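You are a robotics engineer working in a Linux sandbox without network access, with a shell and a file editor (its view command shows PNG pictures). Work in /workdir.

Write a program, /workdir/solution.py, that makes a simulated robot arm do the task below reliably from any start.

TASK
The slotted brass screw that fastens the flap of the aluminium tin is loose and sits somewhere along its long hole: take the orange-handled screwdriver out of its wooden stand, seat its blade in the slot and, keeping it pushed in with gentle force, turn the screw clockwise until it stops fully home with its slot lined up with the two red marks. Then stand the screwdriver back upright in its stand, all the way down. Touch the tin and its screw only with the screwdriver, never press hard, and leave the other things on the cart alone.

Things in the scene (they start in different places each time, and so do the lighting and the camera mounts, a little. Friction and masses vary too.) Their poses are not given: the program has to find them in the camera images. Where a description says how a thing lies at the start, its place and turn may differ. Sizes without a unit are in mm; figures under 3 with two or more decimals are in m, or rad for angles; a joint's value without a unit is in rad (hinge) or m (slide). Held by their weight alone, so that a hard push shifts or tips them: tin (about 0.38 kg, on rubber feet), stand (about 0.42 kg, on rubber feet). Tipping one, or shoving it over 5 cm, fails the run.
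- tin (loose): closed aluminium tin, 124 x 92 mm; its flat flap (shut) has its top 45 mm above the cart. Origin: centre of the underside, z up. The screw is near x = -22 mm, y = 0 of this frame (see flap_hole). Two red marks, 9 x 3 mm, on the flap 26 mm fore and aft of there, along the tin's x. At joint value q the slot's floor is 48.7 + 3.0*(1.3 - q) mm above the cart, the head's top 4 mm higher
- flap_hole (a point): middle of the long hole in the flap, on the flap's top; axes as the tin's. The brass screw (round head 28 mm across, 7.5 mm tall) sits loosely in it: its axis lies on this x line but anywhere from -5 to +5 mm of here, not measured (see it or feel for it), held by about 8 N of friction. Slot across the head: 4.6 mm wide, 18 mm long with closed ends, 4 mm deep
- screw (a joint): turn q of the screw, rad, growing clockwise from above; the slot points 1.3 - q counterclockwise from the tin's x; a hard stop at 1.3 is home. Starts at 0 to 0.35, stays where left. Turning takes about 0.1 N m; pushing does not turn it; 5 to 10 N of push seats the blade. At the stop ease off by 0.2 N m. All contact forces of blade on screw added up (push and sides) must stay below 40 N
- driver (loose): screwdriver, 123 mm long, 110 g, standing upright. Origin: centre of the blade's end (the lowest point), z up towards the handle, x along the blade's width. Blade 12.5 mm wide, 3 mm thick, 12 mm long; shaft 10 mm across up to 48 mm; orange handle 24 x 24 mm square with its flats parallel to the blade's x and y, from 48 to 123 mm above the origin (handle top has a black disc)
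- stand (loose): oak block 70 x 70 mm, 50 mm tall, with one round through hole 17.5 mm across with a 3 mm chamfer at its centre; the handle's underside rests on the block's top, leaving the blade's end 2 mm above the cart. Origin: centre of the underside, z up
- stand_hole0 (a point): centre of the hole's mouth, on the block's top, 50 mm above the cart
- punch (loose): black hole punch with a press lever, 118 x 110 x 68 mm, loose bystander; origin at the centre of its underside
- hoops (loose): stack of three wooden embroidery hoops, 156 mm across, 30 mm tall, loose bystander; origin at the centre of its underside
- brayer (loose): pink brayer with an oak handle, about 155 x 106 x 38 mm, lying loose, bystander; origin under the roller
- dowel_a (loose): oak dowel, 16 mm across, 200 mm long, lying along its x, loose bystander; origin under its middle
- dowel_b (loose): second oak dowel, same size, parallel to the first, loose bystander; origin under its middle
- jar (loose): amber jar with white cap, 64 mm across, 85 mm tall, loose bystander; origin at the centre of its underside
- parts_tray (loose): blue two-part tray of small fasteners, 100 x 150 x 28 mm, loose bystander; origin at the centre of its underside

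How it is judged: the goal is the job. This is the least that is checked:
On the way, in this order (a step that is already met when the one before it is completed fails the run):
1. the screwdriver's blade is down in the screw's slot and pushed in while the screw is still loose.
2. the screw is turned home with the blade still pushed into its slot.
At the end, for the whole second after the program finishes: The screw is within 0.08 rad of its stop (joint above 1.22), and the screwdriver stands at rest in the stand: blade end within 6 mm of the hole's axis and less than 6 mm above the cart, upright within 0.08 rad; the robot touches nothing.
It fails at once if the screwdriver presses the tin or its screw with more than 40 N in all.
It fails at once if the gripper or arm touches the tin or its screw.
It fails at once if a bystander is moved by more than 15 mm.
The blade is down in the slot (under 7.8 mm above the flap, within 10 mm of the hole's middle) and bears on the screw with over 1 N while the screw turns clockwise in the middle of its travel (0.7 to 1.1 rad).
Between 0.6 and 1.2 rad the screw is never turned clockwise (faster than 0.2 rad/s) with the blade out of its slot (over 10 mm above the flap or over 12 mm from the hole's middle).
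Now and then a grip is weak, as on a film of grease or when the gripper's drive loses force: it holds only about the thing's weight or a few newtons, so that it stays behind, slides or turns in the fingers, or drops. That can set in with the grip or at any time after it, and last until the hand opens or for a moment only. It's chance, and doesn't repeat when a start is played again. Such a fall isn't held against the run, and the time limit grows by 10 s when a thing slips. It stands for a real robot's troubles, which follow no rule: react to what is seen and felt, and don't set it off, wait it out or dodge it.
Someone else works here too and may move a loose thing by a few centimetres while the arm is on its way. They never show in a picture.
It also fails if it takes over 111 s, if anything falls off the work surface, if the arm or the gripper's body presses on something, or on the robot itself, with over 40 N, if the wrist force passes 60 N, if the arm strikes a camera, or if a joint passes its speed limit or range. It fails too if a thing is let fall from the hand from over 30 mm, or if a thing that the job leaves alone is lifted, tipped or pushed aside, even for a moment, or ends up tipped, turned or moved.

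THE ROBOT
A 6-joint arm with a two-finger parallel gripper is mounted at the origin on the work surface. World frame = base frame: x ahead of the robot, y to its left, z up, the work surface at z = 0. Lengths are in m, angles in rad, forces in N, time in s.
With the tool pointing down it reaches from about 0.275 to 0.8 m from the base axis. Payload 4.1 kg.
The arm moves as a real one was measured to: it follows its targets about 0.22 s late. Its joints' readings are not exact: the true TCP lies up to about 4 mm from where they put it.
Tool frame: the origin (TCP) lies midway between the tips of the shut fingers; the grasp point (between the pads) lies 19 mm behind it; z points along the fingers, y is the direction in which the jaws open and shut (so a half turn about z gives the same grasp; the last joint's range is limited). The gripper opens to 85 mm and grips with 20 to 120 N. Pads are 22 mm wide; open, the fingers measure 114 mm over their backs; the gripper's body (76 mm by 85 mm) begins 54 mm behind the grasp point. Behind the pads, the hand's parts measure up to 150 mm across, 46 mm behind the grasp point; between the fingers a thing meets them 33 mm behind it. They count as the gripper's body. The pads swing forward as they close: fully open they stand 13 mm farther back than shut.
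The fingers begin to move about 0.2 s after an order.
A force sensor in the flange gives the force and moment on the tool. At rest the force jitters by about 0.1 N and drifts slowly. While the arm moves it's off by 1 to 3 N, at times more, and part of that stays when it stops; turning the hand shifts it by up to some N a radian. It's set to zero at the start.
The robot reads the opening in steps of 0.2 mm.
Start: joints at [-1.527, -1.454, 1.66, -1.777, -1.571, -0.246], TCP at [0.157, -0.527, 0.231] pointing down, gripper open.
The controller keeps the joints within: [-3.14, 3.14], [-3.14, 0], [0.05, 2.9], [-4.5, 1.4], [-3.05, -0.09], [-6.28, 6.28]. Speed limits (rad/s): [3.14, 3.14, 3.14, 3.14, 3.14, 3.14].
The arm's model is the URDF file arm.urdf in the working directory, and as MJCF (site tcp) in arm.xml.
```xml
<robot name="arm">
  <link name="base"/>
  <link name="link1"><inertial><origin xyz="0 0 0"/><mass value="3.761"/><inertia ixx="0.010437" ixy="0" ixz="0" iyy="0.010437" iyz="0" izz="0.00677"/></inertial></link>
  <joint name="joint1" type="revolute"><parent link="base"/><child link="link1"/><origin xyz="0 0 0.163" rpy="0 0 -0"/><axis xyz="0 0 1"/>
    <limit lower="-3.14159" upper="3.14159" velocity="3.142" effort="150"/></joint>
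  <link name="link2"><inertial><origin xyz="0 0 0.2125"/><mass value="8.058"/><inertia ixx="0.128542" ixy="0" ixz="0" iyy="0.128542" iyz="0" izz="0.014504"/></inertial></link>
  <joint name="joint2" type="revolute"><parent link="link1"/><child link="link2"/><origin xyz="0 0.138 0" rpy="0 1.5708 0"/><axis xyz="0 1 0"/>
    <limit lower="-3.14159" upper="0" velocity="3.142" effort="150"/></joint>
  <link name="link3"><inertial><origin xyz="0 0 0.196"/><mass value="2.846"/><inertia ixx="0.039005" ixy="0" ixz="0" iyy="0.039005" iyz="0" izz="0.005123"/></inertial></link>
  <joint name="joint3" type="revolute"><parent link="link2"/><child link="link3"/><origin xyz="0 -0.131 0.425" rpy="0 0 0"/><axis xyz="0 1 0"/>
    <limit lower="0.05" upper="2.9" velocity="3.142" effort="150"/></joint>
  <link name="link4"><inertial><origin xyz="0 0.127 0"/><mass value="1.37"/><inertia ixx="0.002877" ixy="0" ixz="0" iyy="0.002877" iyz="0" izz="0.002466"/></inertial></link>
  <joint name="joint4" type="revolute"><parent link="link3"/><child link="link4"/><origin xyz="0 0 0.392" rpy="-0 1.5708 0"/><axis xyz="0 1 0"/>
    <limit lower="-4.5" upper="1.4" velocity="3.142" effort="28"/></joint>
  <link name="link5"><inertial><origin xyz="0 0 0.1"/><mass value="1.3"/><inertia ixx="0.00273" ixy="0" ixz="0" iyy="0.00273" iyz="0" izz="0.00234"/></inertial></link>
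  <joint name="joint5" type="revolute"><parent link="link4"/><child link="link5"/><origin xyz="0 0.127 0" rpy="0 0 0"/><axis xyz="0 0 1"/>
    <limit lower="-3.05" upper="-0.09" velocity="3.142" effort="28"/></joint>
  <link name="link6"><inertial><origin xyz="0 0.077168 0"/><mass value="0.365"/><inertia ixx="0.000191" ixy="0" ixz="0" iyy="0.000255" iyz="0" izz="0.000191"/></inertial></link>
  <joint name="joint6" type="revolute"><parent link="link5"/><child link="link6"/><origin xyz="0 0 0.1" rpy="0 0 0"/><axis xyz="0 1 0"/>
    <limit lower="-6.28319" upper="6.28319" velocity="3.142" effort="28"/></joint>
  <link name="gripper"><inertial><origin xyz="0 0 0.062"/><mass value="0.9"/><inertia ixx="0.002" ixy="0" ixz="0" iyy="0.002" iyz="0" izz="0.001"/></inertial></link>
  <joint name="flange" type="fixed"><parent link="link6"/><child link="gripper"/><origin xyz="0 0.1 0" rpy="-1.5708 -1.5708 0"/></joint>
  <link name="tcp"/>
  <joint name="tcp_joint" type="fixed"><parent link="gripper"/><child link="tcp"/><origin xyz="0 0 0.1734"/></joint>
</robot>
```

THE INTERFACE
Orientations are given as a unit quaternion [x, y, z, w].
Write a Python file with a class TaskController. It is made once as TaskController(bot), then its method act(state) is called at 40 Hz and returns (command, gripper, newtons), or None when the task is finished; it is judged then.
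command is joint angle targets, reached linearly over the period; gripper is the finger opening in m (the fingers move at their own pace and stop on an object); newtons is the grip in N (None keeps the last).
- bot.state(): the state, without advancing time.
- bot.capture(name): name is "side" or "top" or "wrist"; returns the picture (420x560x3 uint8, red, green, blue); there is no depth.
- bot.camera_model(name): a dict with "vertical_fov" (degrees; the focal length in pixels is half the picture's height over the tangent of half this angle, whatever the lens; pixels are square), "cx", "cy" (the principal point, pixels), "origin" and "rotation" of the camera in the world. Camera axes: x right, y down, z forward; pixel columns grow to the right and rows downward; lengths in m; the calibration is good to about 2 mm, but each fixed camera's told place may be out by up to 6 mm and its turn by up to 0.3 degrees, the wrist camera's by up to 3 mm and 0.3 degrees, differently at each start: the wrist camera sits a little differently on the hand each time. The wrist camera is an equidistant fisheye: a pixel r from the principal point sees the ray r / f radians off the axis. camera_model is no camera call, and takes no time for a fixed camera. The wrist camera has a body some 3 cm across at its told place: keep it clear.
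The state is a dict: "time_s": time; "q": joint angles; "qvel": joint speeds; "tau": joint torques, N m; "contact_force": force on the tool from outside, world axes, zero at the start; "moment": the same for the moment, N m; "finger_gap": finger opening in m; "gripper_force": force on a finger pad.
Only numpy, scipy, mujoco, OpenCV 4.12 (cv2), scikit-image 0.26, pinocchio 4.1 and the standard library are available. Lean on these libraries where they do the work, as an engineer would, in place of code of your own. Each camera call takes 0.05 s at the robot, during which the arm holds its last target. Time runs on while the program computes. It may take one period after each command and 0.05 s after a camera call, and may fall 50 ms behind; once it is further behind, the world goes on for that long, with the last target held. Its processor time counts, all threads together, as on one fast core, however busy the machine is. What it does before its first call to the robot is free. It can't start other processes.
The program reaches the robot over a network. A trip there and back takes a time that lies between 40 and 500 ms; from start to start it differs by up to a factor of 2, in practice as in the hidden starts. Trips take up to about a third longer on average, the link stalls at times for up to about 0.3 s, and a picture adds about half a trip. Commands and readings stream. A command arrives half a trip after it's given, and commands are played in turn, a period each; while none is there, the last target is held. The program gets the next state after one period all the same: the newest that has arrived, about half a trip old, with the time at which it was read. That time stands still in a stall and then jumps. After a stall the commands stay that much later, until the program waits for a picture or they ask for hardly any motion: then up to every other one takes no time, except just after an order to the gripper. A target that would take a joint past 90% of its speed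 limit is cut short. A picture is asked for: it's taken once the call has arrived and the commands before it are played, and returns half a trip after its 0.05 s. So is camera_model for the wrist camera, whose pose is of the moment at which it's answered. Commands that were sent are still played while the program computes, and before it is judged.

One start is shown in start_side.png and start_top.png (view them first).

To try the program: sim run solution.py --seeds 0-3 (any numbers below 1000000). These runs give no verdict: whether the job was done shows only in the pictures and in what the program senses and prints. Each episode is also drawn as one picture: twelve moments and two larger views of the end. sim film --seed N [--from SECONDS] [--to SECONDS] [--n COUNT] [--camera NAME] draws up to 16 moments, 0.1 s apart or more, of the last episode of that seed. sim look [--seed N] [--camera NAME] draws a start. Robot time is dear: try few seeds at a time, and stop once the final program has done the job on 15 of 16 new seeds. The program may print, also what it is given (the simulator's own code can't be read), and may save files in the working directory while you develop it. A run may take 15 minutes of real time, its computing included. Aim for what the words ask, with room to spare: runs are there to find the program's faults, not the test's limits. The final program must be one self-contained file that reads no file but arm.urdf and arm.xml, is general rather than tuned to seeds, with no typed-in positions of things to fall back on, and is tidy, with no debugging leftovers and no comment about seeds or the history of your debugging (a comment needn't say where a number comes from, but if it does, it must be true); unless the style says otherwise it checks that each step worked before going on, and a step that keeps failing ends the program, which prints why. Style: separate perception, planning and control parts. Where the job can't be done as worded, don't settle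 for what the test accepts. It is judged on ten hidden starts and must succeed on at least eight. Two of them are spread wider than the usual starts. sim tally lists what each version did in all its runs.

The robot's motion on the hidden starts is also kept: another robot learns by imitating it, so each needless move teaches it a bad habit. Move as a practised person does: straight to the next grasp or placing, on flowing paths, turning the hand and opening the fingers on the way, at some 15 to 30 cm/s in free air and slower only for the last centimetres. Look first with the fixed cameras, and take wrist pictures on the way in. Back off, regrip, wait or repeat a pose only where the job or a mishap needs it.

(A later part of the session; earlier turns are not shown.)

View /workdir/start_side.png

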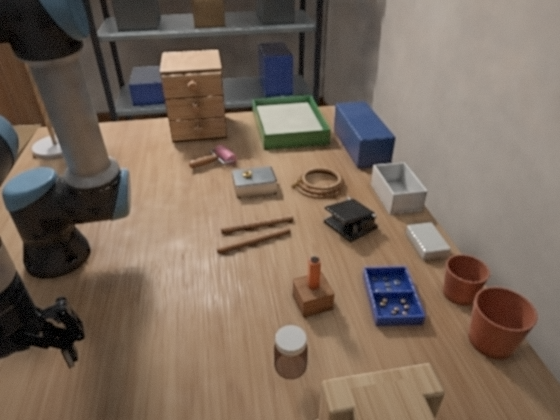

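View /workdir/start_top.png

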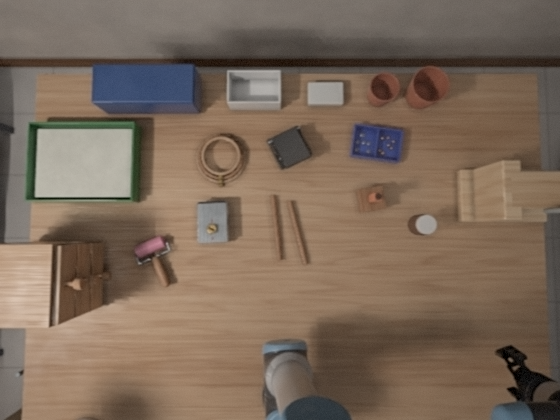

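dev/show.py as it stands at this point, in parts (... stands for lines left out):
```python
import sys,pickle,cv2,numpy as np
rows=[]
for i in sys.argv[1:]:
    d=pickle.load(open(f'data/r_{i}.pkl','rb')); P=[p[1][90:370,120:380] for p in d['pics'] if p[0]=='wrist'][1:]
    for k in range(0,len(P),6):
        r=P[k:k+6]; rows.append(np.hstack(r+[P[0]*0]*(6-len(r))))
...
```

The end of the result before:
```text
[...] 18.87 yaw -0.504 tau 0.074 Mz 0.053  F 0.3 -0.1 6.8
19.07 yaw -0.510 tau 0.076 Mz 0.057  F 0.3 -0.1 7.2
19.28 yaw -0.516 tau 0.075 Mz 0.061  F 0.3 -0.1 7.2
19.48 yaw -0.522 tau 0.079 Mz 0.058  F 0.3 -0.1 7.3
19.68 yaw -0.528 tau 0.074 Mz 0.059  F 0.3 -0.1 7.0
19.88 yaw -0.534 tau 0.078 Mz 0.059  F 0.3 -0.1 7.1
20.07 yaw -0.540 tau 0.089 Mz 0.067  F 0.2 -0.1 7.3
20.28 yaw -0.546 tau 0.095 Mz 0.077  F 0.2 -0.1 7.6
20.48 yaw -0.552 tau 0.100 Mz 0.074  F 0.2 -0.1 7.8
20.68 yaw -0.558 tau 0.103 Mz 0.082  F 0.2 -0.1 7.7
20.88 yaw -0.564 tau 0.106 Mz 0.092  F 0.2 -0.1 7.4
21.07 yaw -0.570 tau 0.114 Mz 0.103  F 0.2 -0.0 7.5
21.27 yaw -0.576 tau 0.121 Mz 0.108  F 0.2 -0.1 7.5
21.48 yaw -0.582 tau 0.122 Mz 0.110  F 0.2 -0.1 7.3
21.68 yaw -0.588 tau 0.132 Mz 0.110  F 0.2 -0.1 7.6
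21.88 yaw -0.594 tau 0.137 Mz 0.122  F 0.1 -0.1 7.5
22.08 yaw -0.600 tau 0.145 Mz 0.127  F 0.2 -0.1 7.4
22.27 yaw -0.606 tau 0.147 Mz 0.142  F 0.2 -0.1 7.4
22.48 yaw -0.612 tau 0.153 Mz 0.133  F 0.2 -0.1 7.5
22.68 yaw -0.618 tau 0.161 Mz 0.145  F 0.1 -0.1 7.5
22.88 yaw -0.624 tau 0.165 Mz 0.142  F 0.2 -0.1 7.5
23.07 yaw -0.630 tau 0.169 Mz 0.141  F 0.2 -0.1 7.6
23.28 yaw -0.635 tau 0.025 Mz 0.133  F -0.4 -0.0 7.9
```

```bash
cd /workdir; python3 - <<'E'
s=open('solution.py').read()
s=s.replace('''def pointing_down(yaw):
    return rot_z(yaw) @ np.diag([1.0, -1.0, -1.0])
''','''def hand_rot(yaw, lean=0.0):
    """A tool frame pointing down with its x along yaw, then leant back about its y."""
    return rot_z(yaw) @ np.diag([1.0, -1.0, -1.0]) @ rot_y(-lean)
''').replace("depth - 0.003","depth - 0.0037")
s=s.replace('''def at_height(point, z):
    return np.array([point[0], point[1], z])
''','''def at_height(point, z):
    return np.array([point[0], point[1], z])


def level_distance(a, b):
    return np.hypot(a[0] - b[0], a[1] - b[1])
''')
a=s.index("# =============================================================================================\n# Planning")
s=s[:a]+'''# ---- Wrist camera: a driver that has fallen ----

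def orange_layer(image):
    redness, warmth, light = tones(image)
    return blur(np.minimum(redness, 2.5 * (warmth - redness)) * (light > 3.6), 0.8)


def find_fallen_handle(view, near, reach):
    """The outline (pixels) of an orange bar of the handle's size and its middle, or None."""
    points = level_patch(at_height(near, 0.025), reach, 0.003)
    layer = orange_layer(view.image)
    pixels = view.project(points)
    in_picture = np.all((pixels > 0) & (pixels < view.image.shape[1::-1]), axis=-1)
    orange = view.sample(points, layer) * in_picture
    rows, columns = np.mgrid[-12:13, -12:13]
    best_score, best = 0.08, None
    for yaw in np.arange(0, np.pi, np.pi / 12):
        along = np.abs(columns * np.cos(yaw) + rows * np.sin(yaw)) < 10
        across = rows * np.cos(yaw) - columns * np.sin(yaw)
        bands = [(along & (np.abs(across - offset) < width)).astype(np.float32)
                 for offset, width in ((0, 3), (-8, 1.5), (8, 1.5))]
        bar, *flanks = (cv2.filter2D(orange, -1, band / band.sum()) for band in bands)
        middle, score = peak((bar - np.maximum(*flanks)) * (bar > 0.36), points)
        if score > best_score:
            best_score, best = score, (middle, yaw)
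    print("fallen", best_score, best)  # DEV
    if best is None:
        return None
    middle, yaw = best
    spine = middle + np.linspace(-0.025, 0.025, 11)[:, None] * heading(yaw)
    mask = (layer > 0.76 * np.median(view.sample(spine, layer))).astype(np.uint8)
    labels = cv2.connectedComponents(cv2.morphologyEx(mask, cv2.MORPH_OPEN, np.ones((5, 5))))[1]
    column, row = view.project(spine).astype(int).clip(0, np.array(mask.shape[::-1]) - 1).T
    label = np.bincount(labels[row, column]).argmax()
    return (np.argwhere(labels == label)[:, ::-1], middle, yaw) if label else None


def measure_fallen_driver(views, findings):
    """The handle's middle, and the yaw and dip of the way to the blade, from several views.

    A box of the handle's size is fitted to the extent of the orange outlines. None if it
    does not fit.
    """
    corners = np.array([(x, y, z) for x in (-0.0365, 0.0365) for y in (-0.011, 0.011)
                        for z in (-0.011, 0.011)])
    angles = np.arange(16) * np.pi / 8
    directions = np.array([np.cos(angles), np.sin(angles)])
    extents = [(outline @ directions).max(axis=0) for outline, _, _ in findings]

    def placed(points, params):
        return params[:3] + points @ (rot_z(params[3]) @ rot_y(params[4])).T

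    def misses(params):
        return np.concatenate([(view.project(placed(corners, params)) @ directions).max(axis=0) - extent
                               for view, extent in zip(views, extents)])

    fit = least_squares(misses, np.r_[findings[-1][1], findings[-1][2], 0.0], loss="soft_l1",
                        x_scale=[0.01, 0.01, 0.01, 0.2, 0.2])
    print("fallen fit", fit.x, np.median(np.abs(fit.fun)))  # DEV
    if np.median(np.abs(fit.fun)) > 2.5:
        return None

    def shaft_evidence(end):
        sides = np.array([[(end * 0.043, y, 0), (end * 0.07, y, 0)] for y in (-0.005, 0.005)])
        return sum(edge_profiles(colour_edges(view.image), view.project(placed(sides, fit.x)),
                                 np.arange(-3, 3.1))[0].max(axis=1).min() for view in views)

    print("ends", shaft_evidence(1), shaft_evidence(-1))  # DEV
    centre, yaw, dip = fit.x[:3], fit.x[3], fit.x[4]
    return (centre, yaw, dip) if shaft_evidence(1) > shaft_evidence(-1) else (centre, yaw + np.pi, -dip)


'''+s[a:]
a=s.index("def plan_path(")
s=s[:a]+'''@dataclass
class Pose:
    """A pose of the tool; see hand_rot for the two angles."""
    position: np.ndarray
    yaw: float
    lean: float = 0.0

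    @property
    def rot(self):
        return hand_rot(self.yaw, self.lean)

    def shifted(self, offset):
        return Pose(self.position + offset, self.yaw, self.lean)

    def tip(self, hold):
        return self.position + self.rot @ hold.tip


def upright_pose(hold, tip, yaw):
    """The tool pose that holds the driver upright with its blade's end at tip."""
    return Pose(tip - hand_rot(yaw, hold.pitch) @ hold.tip, yaw, hold.pitch)


def plan_path(start, goal, via, speed, turning):
    """Tool poses, one per period, on a curve that the via points round off.

    The hand turns during the share of the time given by turning.
    """
    points = np.array([start.position, *via, goal.position])
    degree = min(3, len(points) - 1)
    knots = np.r_[[0] * degree, np.linspace(0, 1, len(points) - degree + 1), [1] * degree]
    curve = BSpline(knots, points, degree)(np.linspace(0, 1, 400))
    lengths = np.r_[0, np.cumsum(np.linalg.norm(np.diff(curve, axis=0), axis=1) + 1e-12)]
    turn = np.array([goal.yaw - start.yaw, goal.lean - start.lean])
    ramp = np.clip(np.sqrt(lengths[-1] / 0.45), 0.15, 0.5)
    duration = max(lengths[-1] / speed + ramp, 2 * ramp,
                   np.linalg.norm(turn) / 1.1 / (turning[1] - turning[0]))
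    times = np.arange(DT / 2, duration, DT)
    progress = np.cumsum(smoothstep(times / ramp) * smoothstep((times[-1] + DT / 2 - times) / ramp))
    distances = progress / progress[-1] * lengths[-1]
    positions = np.stack([np.interp(distances, lengths, axis) for axis in curve.T], axis=-1)
    shares = smoothstep((times / times[-1] - turning[0]) / (turning[1] - turning[0]))
    return [Pose(position, *([start.yaw, start.lean] + share * turn))
            for position, share in zip(positions, shares)]


def carry_via(start, goal, height):
    """Via points that take the tool straight up, across at the height, and down to the goal."""
    a, b = start.position, goal.position
    distance = level_distance(a, b)
    if distance < 0.08:
        return [at_height(a, b[2]), at_height((a + b) / 2, b[2])] if a[2] < b[2] - 0.01 else []
    across = [at_height(a + share * (b - a), height) for share in (0.02 / distance, 1 - 0.04 / distance)]
    return [at_height(a, height)] * int(a[2] < height - 0.02) + across


def fallen_grasp(centre, yaw, dip):
    """How to take a fallen driver so that it can be stood up: the tool pose and the hold.

    The hand leans back over the handle's top, which leaves less leaning for the upright pose.
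    """
    pitch = np.clip(np.pi / 2 - dip - 0.6, 0, None)
    lean = pitch + dip - np.pi / 2
    rot, axis = hand_rot(yaw, lean), rot_z(yaw) @ rot_y(dip)[:, 0]
    position = centre + 0.005 * axis + 0.008 * rot[:, 2]
    lowest = position[2] - 0.011 * abs(np.sin(lean))
    position[2] += max(centre[2] - 0.008 - lowest, 0)
    return Pose(position, yaw, lean), Hold((centre + 0.0855 * axis - position) @ rot, pitch)


# =============================================================================================
# Control
# =============================================================================================

FREE_SPEED = 0.28
OPEN, READY = 0.085, 0.055  # finger openings: wide, and on the way to the handle
GRIP = 60.0
GRASP_Z = 0.082             # TCP height that takes the handle deep between the pads
LOOK_Z = 0.145              # TCP height for the wrist picture of the standing driver
CARRY_Z = 0.103             # height of the blade's end while it is carried
PUSH = 6.5
SENSOR_TO_TCP = 0.273
WRIST_INERTIA = 0.293
CONTACT_GIVE = np.diag([1e-4, 1e-4, 5e-5])      # m / N of grip and contact together
TRIES = 4


class Failure(Exception):
    """The job cannot go on."""


class Setback(Exception):
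    """A step did not work and may be tried again."""


class Lost(Setback):
    """The driver is neither in the fingers nor known to be in its stand."""


class Robot:
    """Motion, touch and cameras. Every motion is a generator that yields once per period."""

    def __init__(self, bot):
        self.bot = bot
        self.arm = Arm()
        self.fixed_models = {name: bot.camera_model(name) for name in ("top", "side")}
        self.wrist_model = bot.camera_model("wrist")
        self.state = bot.state()
        self.history = deque([self.state], maxlen=40)
        self.q = np.array(self.state["q"])
        position, rot = self.arm.pose(self.q)
        self.target = Pose(position, yaw_of(rot))
        self.mount = rot.T @ (self.wrist_model["origin"] - position)
        self.mount_rot = rot.T @ Rotation.from_quat(self.wrist_model["rotation"]).as_matrix()
        self.opening = OPEN
        self.holding = False
        self.faltered = False       # the grip has been weak since the driver was last seen
        self.zero = np.zeros(6)

    # ---- Senses ----

    def update(self, state):
        if state["time_s"] > self.state["time_s"]:
            self.history.append(state)
        self.state = state
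        self.faltered |= self.holding and self.grip_weak()

    def recent(self, key, samples):
        return np.array([state[key] for state in list(self.history)[-samples:]])

    def measured_pose(self):
        return self.arm.pose(self.state["q"])

    def measured_yaw(self):
        return nearest(yaw_of(self.measured_pose()[1]), self.target.yaw, 2 * np.pi)

    def measured_tip(self, hold):
        position, rot = self.measured_pose()
        return position + rot @ hold.tip

    def wrench(self, samples):
        return np.r_[self.recent("contact_force", samples).mean(axis=0),
                     self.recent("moment", samples).mean(axis=0)]

    def tare(self):
        self.zero = self.wrench(1)

    def tip_force(self, hold):
        """Force on the blade; sideways it is taken from the moment, which drifts less."""
        wrench = self.wrench(2) - self.zero
        lever = SENSOR_TO_TCP + hold.tip[2]
        return np.array([-wrench[4] / lever, wrench[3] / lever, wrench[2]])

    def twist(self):
        """Clockwise torque on the driver, from the last joint, whose reading does not drift."""
        times = self.recent("time_s", 7)
        torques, speeds = self.recent("tau", 7)[:, 5], self.recent("qvel", 7)[:, 5]
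        impulse = trapezoid(torques, times) - WRIST_INERTIA * (speeds[-1] - speeds[0])
        return impulse / (times[-1] - times[0])

    def grip_weak(self):
        return self.state["gripper_force"] < GRIP / 3

    def check_holding(self):
        if self.holding and self.state["finger_gap"] < 0.018:
            self.holding = False
            raise Lost("the screwdriver slipped out of the fingers")

    def fixed_view(self, name):
        model = self.fixed_models[name]
        return View(self.bot.capture(name), model, np.array(model["origin"]),
                    Rotation.from_quat(model["rotation"]).as_matrix(), False)

    def snapshot(self):
        """A wrist picture, as a view in the tool frame and as one in the world."""
        view = View(self.bot.capture("wrist"), self.wrist_model, self.mount, self.mount_rot, True)
        self.update(self.bot.state())
        self.check_holding()
        return view, view.placed(*self.measured_pose())

    def look(self):
        """A snapshot once the arm has caught up with its target."""
        yield from self.wait(0.35)
        for _ in range(3):
            views = self.snapshot()
            if np.linalg.norm(self.measured_pose()[0] - self.target.position) < 0.0008:
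                break
        return views

    # ---- Motion ----

    def step(self, pose):
        self.check_holding()
        q = self.arm.joints(pose.position, pose.rot, self.q)
        if q is None:
            raise Failure(f"the pose at {np.round(pose.position, 3)} is out of reach")
        self.q, self.target = q, pose
        yield

    def wait(self, seconds, until=lambda: False):
        for _ in range(round(seconds / DT)):
            if until():
                return
            yield from self.step(self.target)

    def move(self, goal, via=(), speed=FREE_SPEED, turning=(0, 1)):
        """Follow a smooth path; stop if the grip falters, as the blade may then be anywhere."""
        faltered = self.faltered
        for pose in plan_path(self.target, goal, via, speed, turning):
            if self.holding and self.faltered and not faltered:
                raise Setback("the grip went weak")
            yield from self.step(pose)

    def feel_down(self, hold, force, lowest):
        """Lower the driver until it bears the force; False if its end gets down to lowest.

        The target never leads the measured position by much, which bounds the force
        however late the readings are.
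        """
        while True:
            behind = self.measured_pose()[0][2] - self.target.position[2]
            touched = self.tip_force(hold)[2] > force and behind < 0.003
            if touched or self.measured_tip(hold)[2] < lowest:
                yield from self.step(self.target.shifted(behind * UP))
                return touched
            yield from self.step(self.target.shifted(-np.clip(0.0016 - behind, 0, 0.005 * DT) * UP))

    def release(self, opening):
        self.holding = False
        self.opening = opening
        yield from self.wait(2.0, until=lambda: self.state["finger_gap"] > 0.031)

    def grip(self):
        """Close on the handle; a grip that comes out weak is opened and taken anew."""
        for opening in (0.036, 0.045, READY):
            self.opening = 0.0
            yield from self.wait(2.0, until=lambda: not self.grip_weak() or (
                self.recent("finger_gap", 6).max() < 0.026))
            if not 0.021 < self.state["finger_gap"] < 0.027:
                break
            if not self.grip_weak():
                self.holding, self.faltered = True, False
                return
            yield from self.release(opening)
        yield from self.release(READY)
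        raise Lost("the fingers got no firm hold of the handle")


class Press:
    """Keeps the blade pushed on the screw, free of side force, while the hand turns.

    Position and force of the same reading tell where the blade would rest unloaded; the
    target is set beyond that place by what arm and contact give under the wanted push.
    The screw starts to follow, and so to sink, at the yaw bite.
    """

    def __init__(self, robot, hold, bite):
        self.robot, self.hold, self.bite = robot, hold, bite
        self.give = (robot.arm.compliance(robot.q, robot.measured_tip(hold)) + CONTACT_GIVE) @ UP
        self.rest = self.unloaded_tip()
        self.start_z = self.rest[2]

    def sinking(self, yaw):
        return SCREW_LEAD * max(self.bite - yaw, 0) * UP

    def unloaded_tip(self):
        robot = self.robot
        return (robot.measured_tip(self.hold) + CONTACT_GIVE @ robot.tip_force(self.hold)
                + self.sinking(robot.measured_yaw()))

    def slipping(self):
        """Whether the grip has gone weak or the handle gives way between the pads."""
        return self.robot.faltered or self.rest[2] < self.start_z - 0.001

    def step(self, yaw, push=PUSH):
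        self.rest += 0.25 * (self.unloaded_tip() - self.rest)
        lean = self.robot.target.lean
        tip = self.rest - self.sinking(yaw) - push * self.give
        yield from self.robot.step(Pose(tip - hand_rot(yaw, lean) @ self.hold.tip, yaw, lean))

    def ease_off(self):
        """Unwind the torque, within the blade's play, and take the push off."""
        yaw = self.robot.measured_yaw()
        for share in np.linspace(0, 1, 12):
            yield from self.step(yaw + 0.15 * smoothstep(share), PUSH * (1 - share))


class Job:
    """The steps of the task, their checks, and the choice of the next step."""

    def __init__(self, robot):
        self.robot = robot
        self.stand = None           # a point on the axis of the stand's hole
        self.rest_z = TIP_REST_Z    # where the arm finds the blade's end when it is in the stand
        self.screw = None
        self.hold = None
        self.blade_turn = 0.0
        self.fit_for_work = False   # whether the present hold is good enough to drive the screw
        self.lost_at = None
        self.screw_home = False

    def run(self):
        self.survey()
        setbacks = Counter()
        verdict = None
        while step := self.next_step(work=not self.screw_home and verdict is None):
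            try:
                yield from step()
            except Setback as setback:
                print(f"{step.__name__}: {setback}")
                if isinstance(setback, Lost):
                    self.hold, self.lost_at = None, self.robot.measured_pose()[0]
                setbacks[step] += 1
                if setbacks[step] >= TRIES:
                    verdict = f"{step.__name__} keeps failing: {setback}"
                    if step != self.drive_screw:
                        break
        if verdict:
            raise Failure(verdict)
        print("The screw is home and the screwdriver is back in its stand.")

    def next_step(self, work):
        if self.lost_at is not None:
            return self.find_driver
        if self.hold is None:
            return self.take_driver if work else None
        return self.drive_screw if work and self.fit_for_work else self.return_driver

    def survey(self):
        robot = self.robot
        robot.mount = robot.mount + measure_mount_shift(robot.snapshot()[0])
        for _ in range(TRIES):
            top, side = robot.fixed_view("top"), robot.fixed_view("side")
            tin, self.stand = locate_tin(top), locate_driver(top, side)
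            if tin is not None and self.stand is not None:
                loose = SCREW_TRAVEL - 0.175
                self.screw = Screw(at_height(tin[0], head_height(loose)), tin[1] + loose, tin[1])
                return
        raise Failure("the fixed cameras do not show the tin and the screwdriver")

    # ---- The driver in the hand ----

    def see_hold(self, view):
        """Measure how the driver sits in the fingers, and judge whether that will do."""
        hold = measure_hold(view, self.hold)
        if hold is None:
            self.fit_for_work = False
            raise Setback("cannot make out the screwdriver in the fingers")
        self.hold = hold
        self.robot.faltered = self.robot.grip_weak()
        if abs(hold.pitch) > 0.06 or abs(hold.tip[0]) > 0.007 or hold.tip[2] > 0.094:
            self.fit_for_work = False

    def need_working_hold(self):
        if not self.fit_for_work:
            raise Setback("the screwdriver has slipped in the fingers")

    def look_past_driver(self, target, yaw, measure):
        """Carry the driver to just short of the target and take a wrist picture of both.

        measure(view) gives a finding and its place. A driver that may have slipped is kept
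        high. If the target is hidden behind the driver, look again from farther back.
        """
        robot = self.robot
        for back in (0.028, 0.065):
            secure = self.fit_for_work and not robot.faltered
            tip = at_height(target, target[2] + 0.022 if secure else CARRY_Z) - back * heading(yaw)
            goal = upright_pose(self.hold, tip, yaw)
            yield from robot.move(goal, carry_via(robot.target, goal, goal.position[2] - tip[2] + CARRY_Z),
                                  turning=(0.05, 0.95))
            hand, view = yield from robot.look()
            robot.tare()
            self.see_hold(hand)
            finding, place = measure(view)
            axis = -robot.target.rot @ rot_y(self.hold.pitch) @ UP
            if place is not None and not behind_driver(view, robot.measured_tip(self.hold), axis,
                                                       place, 0.011):
                return finding
        raise Setback("the wrist camera does not show the target")

    # ---- Taking the driver ----

    def see_standing_driver(self):
        """Look at the stand from above: the driver's disc and yaw, or None."""
        robot = self.robot
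        goal = Pose(at_height(self.stand, LOOK_Z), 0.0)
        if level_distance(goal.position, robot.target.position) > 0.015:
            yield from robot.move(goal, [goal.position + 0.03 * UP
                                         + 0.2 * at_height(robot.target.position - goal.position, 0)])
        _, view = yield from robot.look()
        return measure_handle(view, self.stand)

    def take_driver(self):
        robot = self.robot
        handle = yield from self.see_standing_driver()
        if handle is None:
            raise Lost("the screwdriver is not where it was")
        self.stand, yaw = handle[0], nearest(handle[1], 0, np.pi / 2)
        robot.opening = READY
        yield from robot.move(Pose(at_height(self.stand, GRASP_Z), yaw), speed=0.15, turning=(0, 0.8),
                              via=[at_height(self.stand, z) for z in (LOOK_Z, LOOK_Z - 0.02)])
        yield from robot.wait(0.1)
        yield from robot.grip()
        self.hold, self.fit_for_work = Hold((GRASP_Z - TIP_REST_Z) * UP), False
        clear = robot.target.shifted((CARRY_Z - TIP_REST_Z) * UP)
        yield from robot.move(clear.shifted(-0.008 * heading(yaw)),
                              [clear.position - z * UP for z in (0.04, 0.01)])
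        hand, _ = robot.snapshot()
        self.fit_for_work = not robot.faltered
        self.see_hold(hand)
        self.need_working_hold()
        self.rest_z = np.clip(GRASP_Z - self.hold.tip[2], TIP_REST_Z - 0.002, TIP_REST_Z + 0.006)
        self.blade_turn = measure_blade_turn(hand, self.hold)

    # ---- Driving the screw ----

    def drive_screw(self):
        def measure(view):
            screw = measure_screw(view, self.screw.centre)
            return screw, screw and screw.centre

        yaw = nearest(self.screw.slot_yaw + self.blade_turn, self.robot.target.yaw / 2 + 0.3, np.pi)
        self.screw = yield from self.look_past_driver(self.screw.centre, yaw, measure)
        self.need_working_hold()
        yaw = nearest(self.screw.slot_yaw + self.blade_turn, yaw, np.pi)
        yield from self.seat_blade(yaw)
        yield from self.turn_home(yaw)
        self.screw_home = True

    def seat_blade(self, yaw):
        """Set the blade down in the slot; if it lands on the head, try a little to each side."""
        robot = self.robot
        centre = self.screw.centre
        top = centre[2]
        across = heading(self.screw.slot_yaw + np.pi / 2)
        for offset in (0, 0.0013, -0.0013, 0.0026, -0.0026, 0):
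            goal = upright_pose(self.hold, at_height(centre, top + 0.0025) + offset * across, yaw)
            here = robot.target.position
            via = (at_height(goal.position, here[2] - 0.005) if here[2] > goal.position[2] + 0.005
                   else at_height(here, goal.position[2] + 0.002))
            yield from robot.move(goal, [via], turning=(0, 0.8))
            yield from robot.feel_down(self.hold, 3.0, top - 0.018)
            depth = top - robot.measured_tip(self.hold)[2]
            print("depth", depth * 1e3, robot.tip_force(self.hold))  # DEV
            if robot.faltered or not 0.002 < depth < 0.007:
                hand, view = robot.snapshot()
                head = find_screw_head(view, centre)
                if head is None or level_distance(head, centre) > 0.006:
                    raise Setback("the screw is no longer under the blade")
                if robot.faltered or depth > 0.007:
                    self.see_hold(hand)
                    yield from self.regrip_on_screw()
                    depth = top - robot.measured_tip(self.hold)[2]
            if depth > 0.002:
                return
            top -= min(depth, 0)
        self.blade_turn = np.pi / 2 - self.blade_turn
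        raise Setback("the blade does not go into the slot")

    def regrip_on_screw(self):
        """With the driver standing on the screw between the pads, open a little and close."""
        robot = self.robot
        print("The grip is slipping: taking it anew.")
        yield from robot.release(0.035)
        yield from robot.grip()
        self.see_hold(robot.snapshot()[0])
        self.need_working_hold()
        yield from robot.feel_down(self.hold, 3.0, robot.measured_tip(self.hold)[2] - 0.004)

    def turn_home(self, yaw):
        """Turn the screw against its stop, which has to be felt where the marks put it."""
        bite = yaw - BLADE_PLAY
        home = bite - self.screw.remaining
        for _ in range(TRIES):
            press = Press(self.robot, self.hold, bite)
            outcome = yield from self.turn_until_stop(press, home)
            self.screw.slot_yaw = self.screw.marks_yaw + np.clip(
                self.robot.measured_yaw() - home, 0, bite - home)
            yield from press.ease_off()
            if self.robot.faltered or outcome == "slip":
                yield from self.regrip_on_screw()
            if outcome == "home":
                return
            if outcome != "slip":
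                raise Setback(outcome)
        raise Setback("the grip keeps slipping on the screw")

    def turn_until_stop(self, press, home):
        """Turn briskly to just short of home, then gently. Returns how the turn ended."""
        robot = self.robot
        start = yaw = robot.target.yaw
        rate, running = 0.0, []
        for _ in range(4):
            yield from press.step(yaw)
        while not press.slipping():
            measured, twist = robot.measured_yaw(), robot.twist()
            if start - measured > 0.3 and measured > home + 0.02:
                running.append(twist)
            usual = np.median(running) if len(running) > 10 else 0.085
            if twist > usual + 0.03 and measured < home + 0.02:
                print("stop", measured - home, yaw - home, twist, usual, robot.state["time_s"])  # DEV
                return "home"
            if len(running) > 3 and min(running[-4:]) > 0.17:
                return "the screw sticks short of the marks"
            if usual < 0.025 or measured < home - 0.25:
                return "the blade turns without taking the screw to its stop"
            rate = min(rate + 0.9 * DT, 0.5, np.sqrt(0.09 ** 2 + max(yaw - home - 0.01, 0)))
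            yaw = max(yaw - rate * DT, min(yaw, home - 0.03, measured - 0.055))
            yield from press.step(yaw)
        return "slip"

    # ---- Standing the driver back ----

    def return_driver(self):
        robot = self.robot
        tip = robot.target.tip(self.hold)
        if level_distance(tip, self.stand) < 0.015 and not self.fit_for_work:
            self.see_hold((yield from robot.look())[0])
            robot.tare()
            tip = robot.measured_tip(self.hold)
        if tip[2] > STAND_Z - 0.005 or level_distance(tip, self.stand) > 0.015:
            self.stand = yield from self.look_past_driver(
                at_height(self.stand, STAND_Z), robot.target.yaw,
                lambda view: (measure_hole(view, self.stand),) * 2)
            if self.fit_for_work:
                goal = upright_pose(self.hold, at_height(self.stand, self.rest_z + 0.002),
                                    robot.target.yaw)
                height = robot.target.position[2]
                yield from robot.move(goal, [at_height(goal.position, height - z)
                                             for z in (0, 0.01, 0.03)], speed=0.15)
            else:
                yield from self.feel_into_stand(robot.target.yaw)
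        yield from self.set_down()
        if self.screw_home:
            yield from self.confirm_standing()

    def feel_into_stand(self, yaw):
        """Bring the blade into the hole by touch, for when its place in the hand is unsure."""
        robot = self.robot
        for offset in [np.zeros(3)] + [0.0045 * heading(yaw + k * np.pi / 2) for k in range(4)]:
            goal = upright_pose(self.hold, at_height(self.stand, STAND_Z + 0.006) + offset, yaw)
            here = robot.target.position
            yield from robot.move(goal, [at_height(goal.position, here[2]) if here[2] > goal.position[2]
                                         else at_height(here, goal.position[2] + 0.003)])
            if not (yield from robot.feel_down(self.hold, 8.0, STAND_Z - 0.009)):
                return
        raise Setback("the blade does not find the stand's hole")

    def set_down(self):
        """With the blade in the hole: lower the handle onto the block, let go and withdraw."""
        robot = self.robot
        above = robot.target.tip(self.hold)[2] - self.rest_z
        if above > 0.008:
            yield from robot.move(robot.target.shifted((0.006 - above) * UP), speed=0.08)
        yield from robot.feel_down(self.hold, 2.5, self.rest_z - 0.008)
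        print("down", robot.measured_tip(self.hold), self.rest_z, robot.tip_force(self.hold))  # DEV
        if robot.measured_tip(self.hold)[2] > self.rest_z + 0.007:
            yield from robot.move(robot.target.shifted(0.07 * UP))
            raise Setback("the screwdriver does not go all the way down")
        yield from robot.release(OPEN if not self.screw_home else READY)
        self.hold = None
        yield from robot.move(Pose(at_height(robot.target.position, LOOK_Z + 0.01),
                                   robot.target.yaw, robot.target.lean))

    def confirm_standing(self):
        handle = yield from self.see_standing_driver()
        print("final", handle and handle[0] - self.stand)  # DEV
        if handle is None or level_distance(handle[0], self.stand) > 0.01:
            raise Lost("the screwdriver does not stand in its hole")

    # ---- After a drop ----

    def find_driver(self):
        """Find the driver in its stand, or else pick it up from where it fell and stand it."""
        robot = self.robot
        robot.opening = OPEN
        if robot.target.position[2] < LOOK_Z:
            yield from robot.move(robot.target.shifted((LOOK_Z - robot.target.position[2]) * UP))
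        yield from robot.move(Pose(at_height(self.stand, LOOK_Z + 0.03), 0.0))
        _, view = yield from robot.look()
        handle, hole = measure_handle(view, self.stand), measure_hole(view, self.stand)
        if handle is not None and hole is None:
            self.stand = handle[0]
        else:
            self.stand = self.stand if hole is None else hole
            yield from self.stand_up(*(yield from self.see_fallen_driver()))
            yield from self.confirm_standing()
        self.lost_at = None

    def see_fallen_driver(self):
        robot = self.robot
        for near in (self.lost_at, self.screw.centre, self.stand):
            yield from robot.move(Pose(at_height(near - 0.02 * heading(0), 0.26), 0.0))
            _, far = yield from robot.look()
            if first := find_fallen_handle(far, near, 0.21):
                break
        else:
            raise Failure("the screwdriver has fallen out of sight")
        _, middle, yaw = first
        yaw = nearest(yaw, 0, np.pi)
        views, findings = [far], [first]
        for side in (-1, 1):
            aside = side * 0.045 * heading(yaw + np.pi / 2) - 0.03 * heading(yaw)
            yield from robot.move(Pose(at_height(middle + aside, 0.16), yaw))
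            _, view = yield from robot.look()
            if finding := find_fallen_handle(view, middle, 0.07):
                views.append(view)
                findings.append(finding)
        driver = measure_fallen_driver(views, findings) if len(views) > 1 else None
        if driver is None:
            raise Setback("cannot make out how the screwdriver lies")
        return driver

    def stand_up(self, centre, yaw, dip):
        """Pick the fallen driver up and put it into its stand, with the hand leaning."""
        robot = self.robot
        grasp, hold = fallen_grasp(centre, nearest(yaw, robot.target.yaw, 2 * np.pi), dip)
        robot.opening = 0.04
        yield from robot.move(grasp.shifted(0.1 * UP), [at_height(grasp.position, 0.18)])
        yield from robot.move(grasp.shifted(0.02 * UP), speed=0.12)
        yield from robot.wait(0.7)
        robot.tare()
        fingertips = Hold(np.zeros(3))
        if (yield from robot.feel_down(fingertips, 3.0, grasp.position[2] + 0.001)):
            yield from robot.move(robot.target.shifted(0.0015 * UP))
        hold.tip += (grasp.position - robot.target.position) @ grasp.rot
        yield from robot.grip()
        self.hold, self.lost_at, self.fit_for_work = hold, None, False
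        yaw = nearest(np.arctan2(self.stand[1], self.stand[0]) + np.pi, np.sign(grasp.yaw) * np.pi,
                      2 * np.pi)
        goal = upright_pose(hold, at_height(self.stand, CARRY_Z), yaw)
        yield from robot.move(robot.target.shifted(0.15 * UP))
        yield from robot.move(goal, [goal.position + 0.03 * UP])
        yield from robot.wait(0.7)
        robot.tare()
        yield from self.feel_into_stand(yaw)
        yield from self.set_down()


class TaskController:
    def __init__(self, bot):
        self.robot = Robot(bot)
        self.steps = Job(self.robot).run()

    def act(self, state):
        self.robot.update(state)
        try:
            next(self.steps)
        except StopIteration:
            return None
        except Failure as failure:
            print(f"Giving up: {failure}")
            return None
        return self.robot.q, self.robot.opening, GRIP
'''
s=s.replace("from scipy.interpolate","from scipy.integrate import trapezoid\nfrom scipy.interpolate")
s=s.replace("z = marks[1] - FLAP_Z + SLOT_FLOOR_HOME + SLOT_DEPTH + SCREW_LEAD * screw.remaining\n    screw.centre = along_sight(view, screw.centre, z)","screw.centre = along_sight(view, screw.centre, marks[1] - FLAP_Z + head_height(screw.remaining))")
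s=s.replace("def measure_screw(",'''def head_height(remaining):
    """Height of the screw head's top above the cart, for the turn that is left."""
    return SLOT_FLOOR_HOME + SLOT_DEPTH + SCREW_LEAD * remaining


def measure_screw(''')
open('solution.py','w').write(s)
E
cat > dev/verify.py <<'E'

_run=Job.run
def _run2(self):
    yield from _run(self)
    r=self.robot; print('DONE at',r.state['time_s'])
    r.opening=OPEN
    yield from r.move(Pose(at_height(self.screw.centre,0.16),0.0),[r.target.position+0.03*UP],speed=0.4)
    _,v=yield from r.look(); s=measure_screw(v,self.screw.centre)
    print('VERIFY remaining %.3f tin turned %.3f'%(s.remaining,nearest(s.marks_yaw-self.screw.marks_yaw,0,np.pi)))
Job.run=_run2
E
python3 - <<'E'
import sys,pickle; sys.path.insert(0,'/workdir')
import os; os.chdir('/workdir')
from solution import *
for i in ('ab4e','9bc2','4bf7','ced5'):
    L=pickle.load(open(f'data/r_{i}.pkl','rb'))['log']; r=Robot.__new__(Robot); r.history=deque(maxlen=40); r.state={'time_s':-1}; r.faltered=r.holding=False; o=[]
    for l in L:
        r.update(l)
        if 'turn_until_stop' in l['where']: o.append(r.twist())
    print(np.round(np.array(o[:330:5])*1e3).astype(int))
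E
bash dev/go.sh 12-15 dev/verify.py
```

```text
[ -4  -4   7   2  -6 -32 -44 -54 -47 -36  13  43  50  63  71  72  76  76
  99  84  61  64  71  78  83 108 113 122 126 118 122 104  91  78  72  81
  75  78  72  70  74  74  75  74  82  82  93  92  96 100  98 100 110 112
 112 119 128 126 131 133 138 140 145 148 151 155]
[ -8   4  -8  -7 -26 -35 -45 -48 -31  -7   9  34  56  73  72  76  73  76
  78  79  84  77  73  79  82  78  76  76  81  87 108 115 114 118 119 113
 103  85  76  78  70  74  73  74  74  72  79  72  73  73  74  82  90  92
  92  97  99 102 116 116 109 119 119 129 129 128]
[ -2   1  -3   0 -15 -37 -47 -49 -63 -33  -6  29  64  74  80  80  79  79
  75  78  79  80  80  76  77 100 114 116 118 118 123 116  91  84  79  70
  74  74  73  76  73  76  74  74  80  76  81  64  74  84  94  95 101 100
 105 109 113 110 116 119 125 124 128 137 139 142]
[ -3   2   2  -1 -17 -43 -42 -57 -57 -23   9  46  78  69  81  78  76  74
  75  73  71  70  74  70  80  94 107 116 127 115 121 106  86  79  75  78
  73  74  69  69  87  70  77  78  76  83  79  83  86  80  89  93  94 104
 101 105 110 115 118 122 129 125 134 135 131 140]
seed 12: ran (34.48 s)
  peaks (forces smoothed over 0.04 s; joint_speed as a share of its limit): {'wrist_N': 14.82, 'joint_speed': 0.71}
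  printed:
    ID e2d8
    handle 0.24392214
    hold [-0.2527 -0.229  80.2835  2.6084] 0.09963528567109936 0.3054316159125018
    blade 1.2547830661492625 9.29770784302443
    hold [-0.1921 -0.5014 80.7832  6.3781] 0.23011021982215085 0.3778757772427621
    head 0.47161022
    screw Screw(centre=array([ 0.4379, -0.0848,  0.0566]), slot_yaw=np.float64(0.9044219395049219), marks_yaw=np.float64(2.8882820411718977)) 1.1577325519228174 0.0454276548456499
    depth 1.2809167842370432 [-0.5048  0.2984  3.7001]
    head 0.32770568
    drive_screw: the screw is no longer under the blade
    hold [ 0.4465 -0.3879 80.4727  9.4206] 0.21020845578655184 0.37017327285725987
    head 0.46883178
    screw Screw(centre=array([ 0.4377, -0.0836,  0.0561]), slot_yaw=np.float64(0.9018808449185257), marks_yaw=np.float64(2.8890374695975374)) 1.1544360289107813 0.044946885265243576
    depth 4.216848449059757 [-0.9383  0.4301  5.7036]
    stop -0.04501555779432964 -0.0832725217078738 0.11619573958945914 0.08217969096630298 22.9583
    hold [-0.489  -0.4224 81.389   7.4122] 0.19850348922688812 0.3198549476618628
    hole [0.5352 0.3136 0.05  ] 0.06760916 0.14714354 [0.5332 0.3136 0.126 ]
    down [0.5352 0.3136 0.001 ] 0.0017164817034620583 [-1.4624 -0.5321  4.797 ]
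    handle 0.26291552
    final [-0.0004 -0.0006  0.076 ]
    The screw is home and the screwdriver is back in its stand.
    DONE at 30.6333
    head 0.4747403
    screw Screw(centre=array([ 0.4366, -0.0855,  0.052 ]), slot_yaw=np.float64(2.8957533163508433), marks_yaw=np.float64(2.8958940349403535)) -0.00014071858951014704 0.044322759969289506
    VERIFY remaining -0.000 tin turned 0.007
seed 13: ran (30.97 s)
  peaks (forces smoothed over 0.04 s; joint_speed as a share of its limit): {'wrist_N': 17.2, 'joint_speed': 0.56}; upsets: ['tin was moved 32 mm at 9.7 s']
  printed:
    ID 7089
    handle 0.19258724
    hold [ 0.2639 -0.2335 81.1378 11.5834] 0.40773485231389595 0.38675557080969103
    blade 5.920848838757435 2.4215482886175805
    hold [ 0.764  -0.4666 80.8326 13.4137] 0.10339999299155764 0.2169843729503364
    head 0.27772838
    hold [ 0.9019 -0.4418 80.8393 14.4407] 0.10478257775638303 0.24077895052709017
    head 0.4065571
    screw Screw(centre=array([ 0.58  , -0.2557,  0.0541]), slot_yaw=np.float64(0.8274896370845917), marks_yaw=np.float64(2.9549080453333274)) 1.0141742453410574 0.0433636937854072
    depth 2.9830419798595327 [-1.0322  0.6373  4.4738]
    stop -0.04700403691459909 -0.09276609082071308 0.11180608392831545 0.07944595495906132 19.3333
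    hold [ 1.0625 -0.3637 80.349  12.5714] 0.18028268019652316 0.2586470280293335
    hole [0.5096 0.214  0.05  ] 0.040567536 0.32290292 [0.5076 0.214  0.126 ]
    down [0.5096 0.214  0.0019] 0.000862212756801567 [-1.6109 -0.4013  5.3038]
    handle 0.18657313
    final [-0.0004  0.      0.076 ]
    The screw is home and the screwdriver is back in its stand.
    DONE at 27.2333
    head 0.41276512
    screw Screw(centre=array([ 0.5807, -0.2565,  0.0522]), slot_yaw=np.float64(2.958535218916377), marks_yaw=np.float64(2.956375469824331)) 0.0021597490920459705 0.044510750941434175
    VERIFY remaining 0.002 tin turned 0.001
seed 14: ran (27.64 s)
  peaks (forces smoothed over 0.04 s; joint_speed as a share of its limit): {'wrist_N': 13.19, 'joint_speed': 0.56}
  printed:
    ID 3a22
    handle 0.21961683
    hold [-0.1189 -0.4003 80.5083  6.8089] 0.1902507944421127 0.2539501900295208
    blade 9.773972980523482 3.5141125130078104
    hold [ 0.1344 -0.3054 80.5568  9.9527] 0.06732662510789264 0.18915288462104146
    head 0.39731446
    screw Screw(centre=array([ 0.4683, -0.0885,  0.0556]), slot_yaw=np.float64(1.4550554947009884), marks_yaw=np.float64(0.29591560478206025)) 1.159139889918928 0.044457559016850924
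    depth 3.8949245653582265 [-1.1754  0.4312  4.8614]
    stop -0.044872400407290236 -0.0824009463699796 0.11084754916441049 0.07889539735970424 18.1583
    hold [-0.1024 -0.3626 80.7005  8.2728] 0.09286049417677822 0.16890873862972378
    hole [0.6832 0.157  0.05  ] 0.041992884 0.22534694 [0.6802 0.157  0.126 ]
    down [0.6826 0.1568 0.0054] 0.0014916771940692297 [-4.3877 -1.2508  3.1578]
    handle 0.21071368
    final [-0.0014  0.0006  0.076 ]
    The screw is home and the screwdriver is back in its stand.
    DONE at 24.2417
    head 0.38564628
    screw Screw(centre=array([ 0.469 , -0.0884,  0.0525]), slot_yaw=np.float64(-2.850585547842976), marks_yaw=np.float64(0.29318680102006917)) -0.0021796952732522357 0.04476233515396303
    VERIFY remaining -0.002 tin turned -0.003
seed 15: ran (28.32 s)
  peaks (forces smoothed over 0.04 s; joint_speed as a share of its limit): {'wrist_N': 14.16, 'joint_speed': 0.2}
  printed:
    ID 7e5f
    handle 0.22235541
    hold [-0.7559 -0.4709 80.786  -0.2613] 0.12671519622472377 0.3833999611972585
    blade 9.35878987969048 3.4820165017850533
    hold [-0.7536 -0.4247 80.589  -1.2501] 0.11760186071826524 0.39191199664252524
    head 0.38683233
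    screw Screw(centre=array([0.6193, 0.1892, 0.0556]), slot_yaw=np.float64(0.9315719966977557), marks_yaw=np.float64(2.7826350405461735)) 1.2905296097413754 0.04398319977556207
    depth 3.400353671612261 [-1.1915  0.0349  4.3607]
    stop 0.018753452662726322 -0.027275571524401743 0.11558174324851793 0.08016612926576712 17.3667
    hold [-0.9359 -0.4495 80.7321 -2.521 ] 0.2237152574090523 0.34568274263528076
    hole [ 0.6322 -0.19    0.05  ] 0.051763076 0.2928996 [ 0.6322 -0.188   0.126 ]
    down [ 0.6322 -0.19    0.0015] 0.001213953204036139 [-1.1844  0.6252  4.4632]
    handle 0.20944002
    final [0.0002 0.     0.076 ]
    The screw is home and the screwdriver is back in its stand.
    DONE at 24.7417
    head 0.37637666
    screw Screw(centre=array([0.6192, 0.1906, 0.0515]), slot_yaw=np.float64(2.7877094996419722), marks_yaw=np.float64(2.7835492519770417)) 0.004160247664930505 0.043768066764699666
    VERIFY remaining 0.004 tin turned 0.001
4 run
```

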